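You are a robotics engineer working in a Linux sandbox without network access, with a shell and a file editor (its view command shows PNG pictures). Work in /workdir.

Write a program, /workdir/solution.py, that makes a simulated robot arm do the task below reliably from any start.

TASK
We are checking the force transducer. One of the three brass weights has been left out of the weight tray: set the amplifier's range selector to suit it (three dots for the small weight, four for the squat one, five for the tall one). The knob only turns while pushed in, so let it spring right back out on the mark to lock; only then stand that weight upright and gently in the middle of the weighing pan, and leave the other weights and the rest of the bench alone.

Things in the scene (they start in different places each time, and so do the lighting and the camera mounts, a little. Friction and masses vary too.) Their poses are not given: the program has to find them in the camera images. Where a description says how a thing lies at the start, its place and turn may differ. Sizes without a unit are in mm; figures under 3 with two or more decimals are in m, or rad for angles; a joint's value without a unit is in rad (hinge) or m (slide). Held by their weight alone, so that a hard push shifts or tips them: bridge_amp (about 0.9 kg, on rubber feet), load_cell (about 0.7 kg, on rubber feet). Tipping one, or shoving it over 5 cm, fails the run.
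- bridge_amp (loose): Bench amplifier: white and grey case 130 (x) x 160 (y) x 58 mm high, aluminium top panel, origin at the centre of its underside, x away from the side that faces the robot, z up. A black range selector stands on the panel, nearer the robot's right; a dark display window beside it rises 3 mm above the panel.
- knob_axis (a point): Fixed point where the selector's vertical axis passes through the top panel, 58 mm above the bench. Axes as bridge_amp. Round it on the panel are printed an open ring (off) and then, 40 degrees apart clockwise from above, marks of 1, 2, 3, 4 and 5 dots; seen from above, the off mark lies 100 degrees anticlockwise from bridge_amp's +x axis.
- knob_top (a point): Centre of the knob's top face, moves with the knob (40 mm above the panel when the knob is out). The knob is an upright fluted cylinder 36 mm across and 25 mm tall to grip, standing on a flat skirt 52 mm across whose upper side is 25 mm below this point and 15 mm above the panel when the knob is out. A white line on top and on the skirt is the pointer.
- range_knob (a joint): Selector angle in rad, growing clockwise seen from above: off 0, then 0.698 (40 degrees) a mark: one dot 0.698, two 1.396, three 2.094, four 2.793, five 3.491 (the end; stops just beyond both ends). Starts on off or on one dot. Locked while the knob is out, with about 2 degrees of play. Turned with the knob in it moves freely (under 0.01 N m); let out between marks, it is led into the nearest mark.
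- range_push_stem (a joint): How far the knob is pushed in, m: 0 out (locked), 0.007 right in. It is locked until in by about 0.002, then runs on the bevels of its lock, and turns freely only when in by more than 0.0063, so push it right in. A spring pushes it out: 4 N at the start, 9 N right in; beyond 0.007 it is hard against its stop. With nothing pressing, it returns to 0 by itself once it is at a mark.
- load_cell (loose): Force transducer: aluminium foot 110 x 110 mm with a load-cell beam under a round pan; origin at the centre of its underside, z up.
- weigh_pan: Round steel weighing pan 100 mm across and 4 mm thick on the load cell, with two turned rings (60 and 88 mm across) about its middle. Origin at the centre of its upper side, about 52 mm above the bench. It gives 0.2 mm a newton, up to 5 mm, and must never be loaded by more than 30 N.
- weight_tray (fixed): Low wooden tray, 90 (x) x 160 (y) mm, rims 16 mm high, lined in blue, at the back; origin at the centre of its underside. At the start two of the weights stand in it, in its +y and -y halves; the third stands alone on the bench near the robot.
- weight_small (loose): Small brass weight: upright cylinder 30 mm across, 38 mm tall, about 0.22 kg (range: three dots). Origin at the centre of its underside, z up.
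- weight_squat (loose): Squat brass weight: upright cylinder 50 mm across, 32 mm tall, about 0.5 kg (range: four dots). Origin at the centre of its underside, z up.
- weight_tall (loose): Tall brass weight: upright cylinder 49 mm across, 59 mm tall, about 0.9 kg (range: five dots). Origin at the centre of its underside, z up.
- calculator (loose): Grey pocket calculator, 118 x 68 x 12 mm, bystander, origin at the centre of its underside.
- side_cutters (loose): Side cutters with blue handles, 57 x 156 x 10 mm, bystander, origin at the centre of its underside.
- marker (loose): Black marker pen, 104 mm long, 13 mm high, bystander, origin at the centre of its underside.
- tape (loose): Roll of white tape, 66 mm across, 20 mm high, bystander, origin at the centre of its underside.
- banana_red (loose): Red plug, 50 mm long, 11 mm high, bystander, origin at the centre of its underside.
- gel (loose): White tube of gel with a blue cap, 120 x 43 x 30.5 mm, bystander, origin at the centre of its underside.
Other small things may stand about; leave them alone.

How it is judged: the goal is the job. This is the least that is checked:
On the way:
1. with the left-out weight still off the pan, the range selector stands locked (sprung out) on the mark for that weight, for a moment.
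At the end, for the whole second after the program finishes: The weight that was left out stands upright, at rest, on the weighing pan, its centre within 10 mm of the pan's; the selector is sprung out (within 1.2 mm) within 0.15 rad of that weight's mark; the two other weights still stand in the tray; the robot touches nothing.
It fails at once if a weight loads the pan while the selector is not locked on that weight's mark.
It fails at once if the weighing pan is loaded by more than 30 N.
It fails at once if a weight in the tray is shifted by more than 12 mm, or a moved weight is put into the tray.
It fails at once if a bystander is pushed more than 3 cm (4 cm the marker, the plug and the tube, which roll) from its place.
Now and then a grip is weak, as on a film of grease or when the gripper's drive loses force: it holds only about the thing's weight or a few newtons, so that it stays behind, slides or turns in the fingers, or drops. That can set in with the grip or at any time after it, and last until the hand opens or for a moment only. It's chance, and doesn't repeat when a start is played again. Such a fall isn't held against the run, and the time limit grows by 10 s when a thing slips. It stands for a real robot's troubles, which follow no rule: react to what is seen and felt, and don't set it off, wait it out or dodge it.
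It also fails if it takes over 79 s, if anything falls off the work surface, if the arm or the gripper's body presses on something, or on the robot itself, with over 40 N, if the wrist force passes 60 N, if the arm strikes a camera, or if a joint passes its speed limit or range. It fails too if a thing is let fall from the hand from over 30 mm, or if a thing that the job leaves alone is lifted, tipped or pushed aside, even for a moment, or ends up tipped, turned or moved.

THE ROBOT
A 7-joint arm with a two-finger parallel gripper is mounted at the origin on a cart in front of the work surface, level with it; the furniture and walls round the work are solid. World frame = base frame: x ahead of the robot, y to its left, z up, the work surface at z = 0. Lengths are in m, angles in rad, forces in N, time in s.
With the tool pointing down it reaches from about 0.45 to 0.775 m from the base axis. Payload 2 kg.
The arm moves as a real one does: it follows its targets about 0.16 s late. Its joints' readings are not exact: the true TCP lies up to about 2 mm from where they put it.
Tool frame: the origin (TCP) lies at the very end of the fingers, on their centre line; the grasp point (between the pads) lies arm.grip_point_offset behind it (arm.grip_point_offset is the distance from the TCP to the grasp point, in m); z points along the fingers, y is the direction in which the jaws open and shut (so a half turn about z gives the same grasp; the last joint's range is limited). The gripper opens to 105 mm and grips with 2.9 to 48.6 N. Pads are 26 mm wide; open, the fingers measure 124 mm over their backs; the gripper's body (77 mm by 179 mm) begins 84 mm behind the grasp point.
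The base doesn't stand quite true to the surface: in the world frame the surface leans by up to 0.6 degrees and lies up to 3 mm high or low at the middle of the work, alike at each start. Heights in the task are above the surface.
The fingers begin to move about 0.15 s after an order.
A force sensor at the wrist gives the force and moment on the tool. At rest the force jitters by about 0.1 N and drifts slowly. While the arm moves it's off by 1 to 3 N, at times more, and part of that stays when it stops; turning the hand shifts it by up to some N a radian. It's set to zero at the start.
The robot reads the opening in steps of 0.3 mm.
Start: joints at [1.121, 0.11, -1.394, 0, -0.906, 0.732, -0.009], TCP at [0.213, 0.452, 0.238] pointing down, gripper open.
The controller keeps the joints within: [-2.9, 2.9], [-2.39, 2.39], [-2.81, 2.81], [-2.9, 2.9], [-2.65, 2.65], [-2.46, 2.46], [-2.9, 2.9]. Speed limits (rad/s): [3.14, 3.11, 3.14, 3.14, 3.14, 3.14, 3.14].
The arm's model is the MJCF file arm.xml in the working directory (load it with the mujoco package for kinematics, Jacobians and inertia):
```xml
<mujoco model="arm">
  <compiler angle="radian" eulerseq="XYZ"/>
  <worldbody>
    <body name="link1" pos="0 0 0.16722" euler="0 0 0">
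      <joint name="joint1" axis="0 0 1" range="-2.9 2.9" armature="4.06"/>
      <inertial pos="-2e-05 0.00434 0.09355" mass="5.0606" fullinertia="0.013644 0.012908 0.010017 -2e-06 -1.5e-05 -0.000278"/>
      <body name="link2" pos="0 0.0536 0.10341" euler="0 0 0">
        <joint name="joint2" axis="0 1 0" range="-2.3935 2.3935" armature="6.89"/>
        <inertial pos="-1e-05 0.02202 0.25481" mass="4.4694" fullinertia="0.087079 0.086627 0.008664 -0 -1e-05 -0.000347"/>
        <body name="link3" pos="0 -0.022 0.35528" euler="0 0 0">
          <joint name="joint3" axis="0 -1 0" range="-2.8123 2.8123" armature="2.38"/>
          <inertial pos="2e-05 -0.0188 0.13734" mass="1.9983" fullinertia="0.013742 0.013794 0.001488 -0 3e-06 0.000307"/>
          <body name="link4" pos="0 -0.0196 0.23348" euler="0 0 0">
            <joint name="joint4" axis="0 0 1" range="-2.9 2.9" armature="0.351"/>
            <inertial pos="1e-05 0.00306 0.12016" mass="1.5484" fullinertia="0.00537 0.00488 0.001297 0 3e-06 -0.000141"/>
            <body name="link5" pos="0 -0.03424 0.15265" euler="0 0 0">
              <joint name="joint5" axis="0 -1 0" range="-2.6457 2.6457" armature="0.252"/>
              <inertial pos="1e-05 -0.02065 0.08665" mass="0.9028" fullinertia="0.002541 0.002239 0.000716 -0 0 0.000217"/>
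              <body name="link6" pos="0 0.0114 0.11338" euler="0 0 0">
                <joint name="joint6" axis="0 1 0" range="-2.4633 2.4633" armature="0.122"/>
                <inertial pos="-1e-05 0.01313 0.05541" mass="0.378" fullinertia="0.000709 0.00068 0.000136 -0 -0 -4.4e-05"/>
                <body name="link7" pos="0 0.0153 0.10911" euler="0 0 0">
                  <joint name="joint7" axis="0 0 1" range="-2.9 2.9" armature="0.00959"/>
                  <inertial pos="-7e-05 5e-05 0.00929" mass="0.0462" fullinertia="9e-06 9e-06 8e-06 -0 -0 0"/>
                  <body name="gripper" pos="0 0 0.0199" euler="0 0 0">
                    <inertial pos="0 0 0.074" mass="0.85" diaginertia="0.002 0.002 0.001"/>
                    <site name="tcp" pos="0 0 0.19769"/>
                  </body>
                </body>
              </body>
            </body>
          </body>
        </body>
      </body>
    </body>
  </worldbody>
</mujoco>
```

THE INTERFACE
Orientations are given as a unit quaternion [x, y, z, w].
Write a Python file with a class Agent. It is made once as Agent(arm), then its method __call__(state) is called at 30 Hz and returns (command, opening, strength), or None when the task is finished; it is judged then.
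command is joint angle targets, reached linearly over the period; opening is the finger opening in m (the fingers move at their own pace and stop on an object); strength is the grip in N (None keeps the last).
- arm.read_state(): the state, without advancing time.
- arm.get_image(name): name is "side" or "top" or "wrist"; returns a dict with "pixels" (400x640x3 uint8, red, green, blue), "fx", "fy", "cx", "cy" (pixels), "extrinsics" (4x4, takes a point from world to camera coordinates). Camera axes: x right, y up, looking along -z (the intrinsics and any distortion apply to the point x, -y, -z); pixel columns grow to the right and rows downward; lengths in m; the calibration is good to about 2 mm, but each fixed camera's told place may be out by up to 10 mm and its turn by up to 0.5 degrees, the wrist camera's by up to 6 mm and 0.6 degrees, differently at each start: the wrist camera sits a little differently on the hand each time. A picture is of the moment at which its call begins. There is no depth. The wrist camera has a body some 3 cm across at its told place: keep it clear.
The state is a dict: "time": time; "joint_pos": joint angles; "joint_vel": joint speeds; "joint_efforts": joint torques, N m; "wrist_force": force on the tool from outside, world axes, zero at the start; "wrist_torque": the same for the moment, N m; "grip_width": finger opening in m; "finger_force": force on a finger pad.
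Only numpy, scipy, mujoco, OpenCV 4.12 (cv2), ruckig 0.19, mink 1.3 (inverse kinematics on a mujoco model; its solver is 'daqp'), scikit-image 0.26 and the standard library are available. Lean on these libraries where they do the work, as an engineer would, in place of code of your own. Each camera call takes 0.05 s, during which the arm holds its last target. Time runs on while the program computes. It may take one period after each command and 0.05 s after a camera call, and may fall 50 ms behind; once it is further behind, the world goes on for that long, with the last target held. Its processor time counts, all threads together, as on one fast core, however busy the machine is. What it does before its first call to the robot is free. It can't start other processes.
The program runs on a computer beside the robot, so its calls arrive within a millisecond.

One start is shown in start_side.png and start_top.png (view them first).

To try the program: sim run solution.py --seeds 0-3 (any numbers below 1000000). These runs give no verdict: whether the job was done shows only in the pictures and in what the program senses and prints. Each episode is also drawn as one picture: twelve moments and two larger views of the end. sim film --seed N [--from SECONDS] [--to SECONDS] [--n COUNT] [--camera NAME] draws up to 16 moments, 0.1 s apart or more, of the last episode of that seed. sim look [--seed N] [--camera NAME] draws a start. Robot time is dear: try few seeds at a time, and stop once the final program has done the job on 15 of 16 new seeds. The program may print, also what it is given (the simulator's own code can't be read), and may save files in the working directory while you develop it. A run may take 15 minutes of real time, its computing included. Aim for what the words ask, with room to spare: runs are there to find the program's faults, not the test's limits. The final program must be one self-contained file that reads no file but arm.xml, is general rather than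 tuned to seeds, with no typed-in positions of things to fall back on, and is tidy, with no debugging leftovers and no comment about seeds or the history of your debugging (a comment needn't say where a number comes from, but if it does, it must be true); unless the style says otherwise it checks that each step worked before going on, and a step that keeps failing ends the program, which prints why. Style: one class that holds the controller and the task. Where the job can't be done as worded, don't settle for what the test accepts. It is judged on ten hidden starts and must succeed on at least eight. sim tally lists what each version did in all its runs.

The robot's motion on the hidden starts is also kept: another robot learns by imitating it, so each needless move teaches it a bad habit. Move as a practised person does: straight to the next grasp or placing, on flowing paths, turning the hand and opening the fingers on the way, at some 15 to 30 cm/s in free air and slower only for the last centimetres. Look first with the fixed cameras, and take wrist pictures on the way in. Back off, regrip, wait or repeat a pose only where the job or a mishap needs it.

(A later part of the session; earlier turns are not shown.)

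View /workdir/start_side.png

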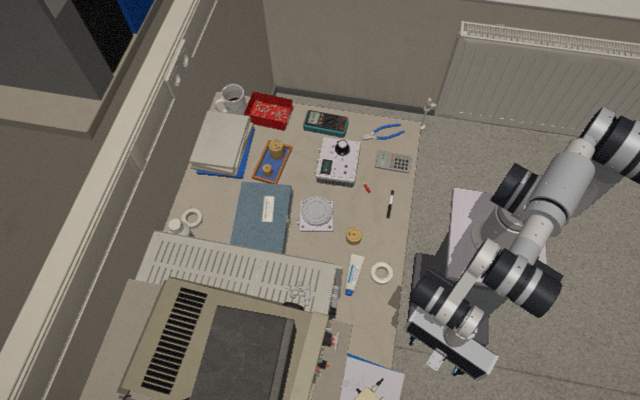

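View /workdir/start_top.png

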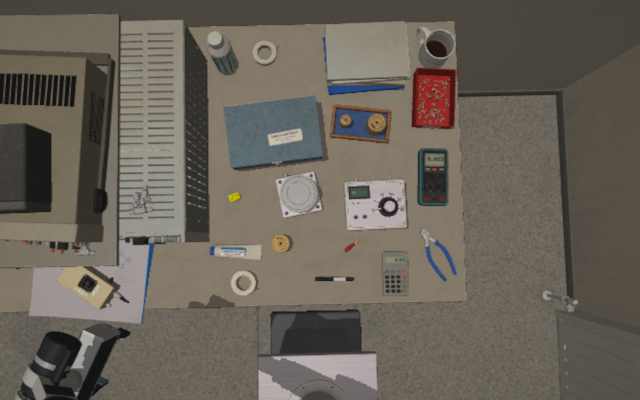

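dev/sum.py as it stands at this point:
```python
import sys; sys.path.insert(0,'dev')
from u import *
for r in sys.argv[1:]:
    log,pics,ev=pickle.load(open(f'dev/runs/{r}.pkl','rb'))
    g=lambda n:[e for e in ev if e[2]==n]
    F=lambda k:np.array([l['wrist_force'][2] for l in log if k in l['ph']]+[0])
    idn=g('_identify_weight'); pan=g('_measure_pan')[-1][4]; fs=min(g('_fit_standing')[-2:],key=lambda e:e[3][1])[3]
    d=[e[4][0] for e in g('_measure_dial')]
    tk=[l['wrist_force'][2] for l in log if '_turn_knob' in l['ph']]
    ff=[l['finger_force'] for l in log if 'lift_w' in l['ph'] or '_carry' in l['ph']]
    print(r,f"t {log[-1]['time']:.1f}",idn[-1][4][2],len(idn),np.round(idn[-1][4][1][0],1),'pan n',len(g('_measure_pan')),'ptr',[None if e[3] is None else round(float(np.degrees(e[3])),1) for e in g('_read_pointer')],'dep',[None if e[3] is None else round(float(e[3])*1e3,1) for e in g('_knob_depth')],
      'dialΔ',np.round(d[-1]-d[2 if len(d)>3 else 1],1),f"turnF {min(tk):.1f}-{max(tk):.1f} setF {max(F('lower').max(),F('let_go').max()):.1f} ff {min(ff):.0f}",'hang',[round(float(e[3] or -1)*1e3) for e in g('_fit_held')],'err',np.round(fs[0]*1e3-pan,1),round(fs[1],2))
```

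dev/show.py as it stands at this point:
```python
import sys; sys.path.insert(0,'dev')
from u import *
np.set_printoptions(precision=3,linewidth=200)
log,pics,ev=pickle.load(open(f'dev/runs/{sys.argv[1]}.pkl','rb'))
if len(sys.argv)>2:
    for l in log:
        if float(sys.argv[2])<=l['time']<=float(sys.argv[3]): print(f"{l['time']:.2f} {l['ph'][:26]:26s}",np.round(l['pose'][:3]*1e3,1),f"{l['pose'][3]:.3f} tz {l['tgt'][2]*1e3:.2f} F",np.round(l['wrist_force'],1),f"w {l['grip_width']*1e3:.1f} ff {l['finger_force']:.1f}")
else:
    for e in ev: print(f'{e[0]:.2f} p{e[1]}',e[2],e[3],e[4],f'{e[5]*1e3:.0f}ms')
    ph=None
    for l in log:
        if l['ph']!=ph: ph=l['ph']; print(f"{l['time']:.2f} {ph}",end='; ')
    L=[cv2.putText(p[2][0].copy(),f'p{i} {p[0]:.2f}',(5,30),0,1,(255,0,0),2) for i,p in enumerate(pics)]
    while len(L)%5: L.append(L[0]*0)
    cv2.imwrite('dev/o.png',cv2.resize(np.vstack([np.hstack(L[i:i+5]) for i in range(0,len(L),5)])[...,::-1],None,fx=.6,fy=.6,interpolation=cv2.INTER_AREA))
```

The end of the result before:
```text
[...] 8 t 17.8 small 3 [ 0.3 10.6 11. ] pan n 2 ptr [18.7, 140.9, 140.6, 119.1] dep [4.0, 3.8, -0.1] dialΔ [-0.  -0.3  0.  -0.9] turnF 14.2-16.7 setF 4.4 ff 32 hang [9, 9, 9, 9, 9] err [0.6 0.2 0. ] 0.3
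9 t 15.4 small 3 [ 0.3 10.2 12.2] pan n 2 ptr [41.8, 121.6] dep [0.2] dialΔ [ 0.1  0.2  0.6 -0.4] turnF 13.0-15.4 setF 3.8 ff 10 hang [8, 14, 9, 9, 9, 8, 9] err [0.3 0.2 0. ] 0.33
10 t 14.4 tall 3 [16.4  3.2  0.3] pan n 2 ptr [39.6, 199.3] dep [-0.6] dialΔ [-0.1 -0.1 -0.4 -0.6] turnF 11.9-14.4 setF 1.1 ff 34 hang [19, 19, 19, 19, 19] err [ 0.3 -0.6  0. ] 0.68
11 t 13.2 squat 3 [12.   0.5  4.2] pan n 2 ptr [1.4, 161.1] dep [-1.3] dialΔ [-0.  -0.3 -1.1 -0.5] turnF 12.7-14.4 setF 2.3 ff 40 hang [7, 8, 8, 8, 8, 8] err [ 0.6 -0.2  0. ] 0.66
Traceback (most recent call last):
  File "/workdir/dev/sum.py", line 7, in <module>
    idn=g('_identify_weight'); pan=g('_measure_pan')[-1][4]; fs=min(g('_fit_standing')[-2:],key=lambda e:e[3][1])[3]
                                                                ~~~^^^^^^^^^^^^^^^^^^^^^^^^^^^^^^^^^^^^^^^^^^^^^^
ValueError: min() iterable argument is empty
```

```bash
cd /workdir; python dev/sum.py 13; python dev/show.py 8; cp dev/o.png dev/o8.png; echo; python dev/show.py 9;python dev/show.py 9 9.2 10.9; echo; python dev/show.py 12
```

View /workdir/dev/o.png

View /workdir/dev/o8.png

```text
13 t 13.4 squat 3 [12.3  0.3  3.9] pan n 2 ptr [1.8, 159.4] dep [-0.1] dialΔ [ 0.   0.1  0.3 -0.9] turnF 13.4-15.2 setF 2.2 ff 40 hang [8, 8, 8, 8, 8, 8] err [ 0.4 -0.3  0. ] 0.56
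0.00 p0 _survey None (array([ 0.536, -0.215,  0.061, -0.314]), array([0.526, 0.159, 0.052]), array([0.427, 0.079, 0.003])) 163ms
0.00 p1 _calibrate_wrist None [-2.25  -0.127 -3.197] 18ms
1.23 p2 _measure_pan True [527.464 162.431  54.429] 16ms
1.48 p3 _measure_pan True [527.437 162.551  54.617] 12ms
1.77 p4 _identify_weight None (array([428.327,  83.492,   2.617]), array([[ 0.311,  9.33 , 10.867]]), 'small') 16ms
2.02 p5 _identify_weight None (array([428.287,  83.635,   2.617]), array([[ 0.244,  9.88 , 10.04 ]]), 'small') 20ms
2.27 p6 _identify_weight None (array([428.117,  83.906,   2.617]), array([[ 0.283, 10.559, 11.048]]), 'small') 20ms
2.92 p7 _measure_dial True (array([ 534.449, -214.424,   61.609, -311.732]), [8]) 12ms
2.92 p7 _read_pointer 0.3268520713818824  0ms
3.23 p8 _measure_dial True (array([ 534.494, -214.571,   61.325, -311.153]), [8, 12]) 4ms
3.55 p9 _measure_dial True (array([ 534.521, -214.575,   61.348, -311.034]), [8, 12, 11]) 8ms
6.87 p9 _grasp_heading -1.0471975511965976  0ms
7.17 p10 _measure_dial True (array([ 534.47 , -214.75 ,   60.858, -311.785]), [12, 11, 15]) 8ms
7.17 p10 _read_pointer 2.4594484830944463  0ms
7.17 p10 _knob_depth 0.003960977368949027  4ms
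8.82 p11 _measure_dial True (array([ 534.476, -214.775,   60.914, -311.836]), [11, 15, 14]) 4ms
8.82 p11 _read_pointer 2.454427158660965  4ms
8.82 p11 _knob_depth 0.003827870663542081  4ms
9.13 p12 _measure_dial True (array([ 534.506, -214.893,   61.474, -312.173]), [15, 14, 15]) 8ms
9.45 p13 _measure_dial True (array([ 534.506, -214.889,   61.481, -311.861]), [14, 15, 15]) 8ms
11.87 p13 _grasp_heading -1.0471975511965976  0ms
12.17 p14 _measure_dial True (array([ 534.517, -214.857,   61.362, -311.915]), [15, 15, 15]) 8ms
12.17 p14 _read_pointer 2.0785437983456947  0ms
12.17 p14 _knob_depth -5.132821310259462e-05  4ms
13.32 p15 _fit_standing (array([0.428, 0.084, 0.003]), np.float64(0.2647321371648731))  60ms
13.57 p16 _fit_standing (array([0.428, 0.084, 0.003]), np.float64(0.2787895085425644))  8ms
14.42 p17 _fit_held 0.008974197162440925  6ms
14.83 p18 _fit_held 0.00905421762884681  8ms
15.08 p19 _fit_held 0.009080882364126514  12ms
15.33 p20 _fit_held 0.009198708498637112  8ms
15.58 p21 _fit_held 0.00875518552555522  12ms
17.80 p22 _fit_standing (array([0.528, 0.163, 0.055]), np.float64(0.30103949918111095))  16ms
17.80 p22 _fit_standing (array([0.526, 0.175, 0.003]), np.float64(4.419113582628008))  8ms
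0.00 _go_to_knob; 3.00 _set_range/_push_knob; 4.70 _set_range/_turn_knob; 6.37 _set_range/_release_knob; 6.87 _set_range/_check_in_passing; 7.17 _set_range/_check_from_above/_until_left; 8.82 _set_range/_until_left; 8.93 _set_range/_push_knob; 10.60 _set_range/_turn_knob; 11.37 _set_range/_release_knob; 11.87 _set_range/_check_in_passing; 12.17 _load_pan/_pick/_until_left; 13.02 _load_pan/_pick; 14.42 _load_pan/_lift_weight; 14.92 _load_pan/_carry; 15.73 _load_pan/_lower_onto; 16.70 _load_pan/_let_go/_open_fingers; 16.90 _load_pan/_let_go/_until_left; 17.80 ; 
0.00 p0 _survey None (array([ 0.618, -0.165,  0.06 , -0.209]), array([0.553, 0.108, 0.052]), array([ 0.494, -0.019,  0.002])) 173ms
0.00 p1 _calibrate_wrist None [ 2.23  -1.257 -0.355] 20ms
1.65 p2 _measure_pan True [552.08  108.061  54.021] 15ms
1.90 p3 _measure_pan True [551.896 108.293  54.483] 14ms
2.48 p4 _identify_weight None (array([492.007, -19.153,   2.483]), array([[ 0.291,  9.09 , 11.526]]), 'small') 24ms
2.73 p5 _identify_weight None (array([492.   , -19.128,   2.483]), array([[ 0.225, 10.08 , 12.692]]), 'small') 20ms
2.98 p6 _identify_weight None (array([491.906, -18.998,   2.483]), array([[ 0.317, 10.232, 12.179]]), 'small') 20ms
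2.98 p6 _measure_dial True (array([ 616.425, -166.477,   60.981, -206.993]), [8]) 10ms
2.98 p6 _read_pointer 0.7302638304670135  2ms
3.30 p7 _measure_dial True (array([ 616.458, -166.504,   61.016, -205.96 ]), [8, 12]) 4ms
3.62 p8 _measure_dial True (array([ 616.504, -166.477,   61.061, -206.056]), [8, 12, 12]) 4ms
6.50 p8 _grasp_heading -1.0471975511965976  0ms
6.70 p9 _measure_dial True (array([ 616.556, -166.282,   61.66 , -206.471]), [12, 12, 15]) 4ms
6.70 p9 _read_pointer 2.1230259129667575  4ms
6.70 p9 _knob_depth 0.00019234687190765508  0ms
7.35 p10 _fit_standing (array([ 0.492, -0.018,  0.002]), np.float64(0.4070115660005852))  12ms
7.60 p11 _fit_standing (array([ 0.492, -0.018,  0.002]), np.float64(0.2776772962390279))  14ms
7.85 p12 _fit_standing (array([ 0.492, -0.018,  0.002]), np.float64(0.283466737240378))  12ms
8.60 p13 _fit_held 0.0081650427813579  8ms
9.15 p14 _fit_held 0.014364835320590094  12ms
10.83 p15 _fit_standing (array([ 0.493, -0.031,  0.054]), np.float64(6.274340178655125))  12ms
10.83 p15 _fit_standing (array([ 0.492, -0.018,  0.002]), np.float64(0.2757898669947569))  12ms
10.83 p15 _grasp_heading -1.0471975511965976  0ms
11.08 p16 _fit_standing (array([ 0.492, -0.018,  0.002]), np.float64(0.2903696952895656))  12ms
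11.33 p17 _fit_standing (array([ 0.492, -0.018,  0.002]), np.float64(0.29286335559092563))  18ms
12.02 p18 _fit_held 0.008840276795909664  16ms
12.43 p19 _fit_held 0.009001910221172488  15ms
12.68 p20 _fit_held 0.008895516555252118  10ms
12.93 p21 _fit_held 0.008250319425166866  16ms
13.18 p22 _fit_held 0.008858071847773288  8ms
15.43 p23 _fit_standing (array([0.552, 0.109, 0.054]), np.float64(0.32613086517924395))  12ms
15.43 p23 _fit_standing (array([0.549, 0.12 , 0.002]), np.float64(4.602108286788666))  8ms
0.00 _go_to_knob; 3.07 _set_range/_push_knob; 4.70 _set_range/_turn_knob; 6.00 _set_range/_release_knob; 6.50 _set_range/_check_in_passing; 6.70 _load_pan/_pick/_until_left; 7.22 _load_pan/_pick; 8.60 _load_pan/_lift_weight; 9.15 _load_pan/_lower_onto; 9.77 _load_pan/_let_go/_open_fingers; 9.97 _load_pan/_let_go/_until_left; 10.83 _load_pan/_pick; 12.02 _load_pan/_lift_weight; 12.52 _load_pan/_carry; 13.40 _load_pan/_lower_onto; 14.33 _load_pan/_let_go/_open_fingers; 14.53 _load_pan/_let_go/_until_left; 15.43 ; 9.23 _load_pan/_lower_onto      [490.7 -18.2  16.8] -1.047 tz 18.09 F [-3.1 -3.9 -1.2] w 29.8 ff 10.1
9.27 _load_pan/_lower_onto      [491.  -18.3  17.1] -1.047 tz 17.75 F [-3.  -4.2 -1.4] w 29.8 ff 10.1
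9.30 _load_pan/_lower_onto      [491.3 -18.3  17.4] -1.047 tz 17.42 F [-3.1 -4.2 -0.9] w 29.8 ff 10.1
9.33 _load_pan/_lower_onto      [491.5 -18.3  17.5] -1.047 tz 17.09 F [-3.  -4.2 -1.1] w 29.8 ff 10.1
9.37 _load_pan/_lower_onto      [491.5 -18.3  17.6] -1.047 tz 16.75 F [-3.  -4.2 -1.1] w 29.8 ff 10.1
9.40 _load_pan/_lower_onto      [491.5 -18.3  17.6] -1.047 tz 16.42 F [-3.1 -4.2 -0.9] w 29.8 ff 10.1
9.43 _load_pan/_lower_onto      [491.6 -18.3  17.6] -1.047 tz 16.09 F [-3.2 -4.2 -1.1] w 29.8 ff 10.1
9.47 _load_pan/_lower_onto      [491.6 -18.3  17.6] -1.047 tz 15.75 F [-3.1 -4.3 -1. ] w 29.8 ff 10.1
9.50 _load_pan/_lower_onto      [491.6 -18.3  17.6] -1.047 tz 15.42 F [-3.2 -4.3 -1. ] w 29.8 ff 10.1
9.53 _load_pan/_lower_onto      [491.6 -18.3  17.6] -1.047 tz 15.09 F [-3.1 -4.  -1. ] w 29.8 ff 10.1
9.57 _load_pan/_lower_onto      [491.6 -18.3  17.6] -1.047 tz 14.75 F [-3.1 -4.2 -1. ] w 29.8 ff 10.1
9.60 _load_pan/_lower_onto      [491.6 -18.3  17.6] -1.047 tz 14.42 F [-3.1 -4.2 -0.9] w 29.8 ff 10.1
9.63 _load_pan/_lower_onto      [491.6 -18.3  17.6] -1.047 tz 14.09 F [-3.1 -4.1 -0.9] w 29.8 ff 10.1
9.67 _load_pan/_lower_onto      [491.6 -18.3  17.6] -1.047 tz 13.75 F [-3.2 -4.2 -0.9] w 29.8 ff 10.1
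9.70 _load_pan/_lower_onto      [491.6 -18.3  17.6] -1.047 tz 13.42 F [-3.  -4.2 -0.8] w 29.8 ff 10.1
9.73 _load_pan/_lower_onto      [491.6 -18.3  17.6] -1.047 tz 13.08 F [-3.6 -4.1 -0.5] w 29.8 ff 10.1
9.77 _load_pan/_let_go/_open_fi [491.9 -18.3  17.4] -1.047 tz 14.42 F [-3.5 -4.4  1. ] w 29.8 ff 10.1
9.80 _load_pan/_let_go/_open_fi [492.  -18.3  17.1] -1.047 tz 14.42 F [-3.5 -4.5  0.9] w 29.8 ff 10.1
9.83 _load_pan/_let_go/_open_fi [492.1 -18.3  16.7] -1.047 tz 14.42 F [-3.6 -4.3  0.6] w 29.8 ff 10.1
9.87 _load_pan/_let_go/_open_fi [492.3 -18.3  16.4] -1.047 tz 14.42 F [-3.3 -4.2  0.8] w 29.8 ff 10.1
9.90 _load_pan/_let_go/_open_fi [492.4 -18.3  16.2] -1.047 tz 14.42 F [-3.3 -4.5  0.8] w 29.8 ff 10.1
9.93 _load_pan/_let_go/_open_fi [492.5 -18.3  16. ] -1.047 tz 14.42 F [-3.  -4.4 -0.2] w 30.4 ff 0.0
9.97 _load_pan/_let_go/_until_l [492.9 -18.4  15.9] -1.047 tz 14.45 F [-2.6 -4.3  0.1] w 33.6 ff 0.0
10.00 _load_pan/_let_go/_until_l [493.1 -18.4  15.8] -1.047 tz 14.67 F [-2.7 -4.  -0.1] w 38.1 ff 0.0
10.03 _load_pan/_let_go/_until_l [493.1 -18.3  15.7] -1.047 tz 15.26 F [-2.9 -4.1 -0.1] w 42.6 ff 0.0
10.07 _load_pan/_let_go/_until_l [493.1 -18.3  15.6] -1.047 tz 16.40 F [-2.8 -4.1 -0. ] w 45.3 ff 0.0
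10.10 _load_pan/_let_go/_until_l [493.1 -18.3  15.5] -1.047 tz 18.29 F [-2.9 -4.  -0. ] w 46.7 ff 0.0
10.13 _load_pan/_let_go/_until_l [493.  -18.4  15.5] -1.047 tz 21.05 F [-2.7 -4.   0. ] w 47.4 ff 0.0
10.17 _load_pan/_let_go/_until_l [493.  -18.3  15.5] -1.047 tz 24.70 F [-2.7 -4.2 -0. ] w 47.7 ff 0.0
10.20 _load_pan/_let_go/_until_l [493.  -18.3  15.5] -1.047 tz 29.24 F [-2.9 -4.1  0. ] w 47.7 ff 0.0
10.23 _load_pan/_let_go/_until_l [493.  -18.3  15.6] -1.047 tz 34.57 F [-2.7 -4.  -0.3] w 48.1 ff 0.0
10.27 _load_pan/_let_go/_until_l [492.8 -18.3  16. ] -1.047 tz 40.51 F [-2.  -4.  -0.7] w 48.1 ff 0.0
10.30 _load_pan/_let_go/_until_l [491.6 -18.3  17.4] -1.047 tz 46.88 F [-2.8 -3.7 -1.1] w 48.1 ff 0.0
10.33 _load_pan/_let_go/_until_l [490.4 -18.2  20.2] -1.047 tz 53.48 F [-3.4 -4.2 -1.7] w 48.1 ff 0.0
10.37 _load_pan/_let_go/_until_l [489.7 -18.2  24.2] -1.047 tz 60.16 F [-3.9 -4.  -1.1] w 48.1 ff 0.0
10.40 _load_pan/_let_go/_until_l [489.8 -18.2  29.4] -1.047 tz 66.78 F [-3.7 -5.1 -0.1] w 48.1 ff 0.0
10.43 _load_pan/_let_go/_until_l [490.4 -18.2  35.6] -1.047 tz 73.20 F [-2.7 -4.3 -0.2] w 48.1 ff 0.0
10.47 _load_pan/_let_go/_until_l [491.2 -18.2  42.2] -1.047 tz 79.25 F [-2.1 -4.3 -0.8] w 48.1 ff 0.0
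10.50 _load_pan/_let_go/_until_l [491.9 -18.3  49.2] -1.047 tz 84.70 F [-2.5 -4.7  0.2] w 48.1 ff 0.0
10.53 _load_pan/_let_go/_until_l [492.5 -18.3  56.2] -1.047 tz 89.40 F [-2.8 -4.9  1. ] w 48.1 ff 0.0
10.57 _load_pan/_let_go/_until_l [492.9 -18.3  63.1] -1.047 tz 93.23 F [-2.8 -4.3  1.1] w 48.1 ff 0.0
10.60 _load_pan/_let_go/_until_l [493.3 -18.4  69.7] -1.047 tz 96.16 F [-2.8 -4.5  0.6] w 48.1 ff 0.0
10.63 _load_pan/_let_go/_until_l [493.5 -18.4  75.9] -1.047 tz 98.20 F [-3.8 -4.1  1.4] w 48.1 ff 0.0
10.67 _load_pan/_let_go/_until_l [493.7 -18.4  81.4] -1.047 tz 99.48 F [-3.2 -3.8  0.9] w 48.1 ff 0.0
10.70 _load_pan/_let_go/_until_l [493.8 -18.4  86.2] -1.047 tz 100.16 F [-3.8 -3.5  0.7] w 48.1 ff 0.0
10.73 _load_pan/_let_go/_until_l [493.8 -18.4  90.3] -1.047 tz 100.43 F [-3.1 -3.9  0.7] w 48.1 ff 0.0
10.77 _load_pan/_let_go/_until_l [493.8 -18.4  93.5] -1.047 tz 100.48 F [-3.1 -4.3  0.8] w 48.1 ff 0.0
10.80 _load_pan/_let_go/_until_l [493.7 -18.4  95.8] -1.047 tz 100.48 F [-3.3 -4.1  0.5] w 48.1 ff 0.0
10.83 _load_pan/_pick            [493.4 -18.4  97.5] -1.047 tz 100.00 F [-2.8 -3.9  1. ] w 48.1 ff 0.0

0.00 p0 _survey None (array([ 0.559, -0.222,  0.058, -0.314]), array([0.505, 0.168, 0.052]), array([0.431, 0.037, 0.   ])) 75ms
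0.00 p1 _calibrate_wrist None [-0.795  2.697  4.092] 36ms
1.17 p2 _measure_pan False [505. 168.  52.] 12ms
1.42 p3 _measure_pan False [505. 168.  52.] 12ms
1.67 p4 _measure_pan False [505. 168.  52.] 20ms
1.98 p5 _identify_weight None (array([445.209,  32.06 ,   0.   ]), array([[10.474,  2.134,  0.534]]), 'tall') 24ms
2.23 p6 _identify_weight None (array([445.16 ,  32.868,   0.   ]), array([[14.749,  2.767,  0.376]]), 'tall') 36ms
2.48 p7 _identify_weight None (array([445.137,  33.656,   0.   ]), array([[15.844,  2.885,  0.677]]), 'tall') 36ms
2.97 p8 _measure_dial False (array([ 559.   , -222.   ,   58.   , -314.159]), []) 4ms
3.22 p9 _measure_dial False (array([ 559.   , -222.   ,   58.   , -314.159]), []) 4ms
3.47 p10 _measure_dial True (array([ 570.652, -222.468,   61.488, -328.936]), [15]) 24ms
3.47 p10 _read_pointer 0.7248226508312666  0ms
0.00 _go_to_knob; 3.55 ;
```

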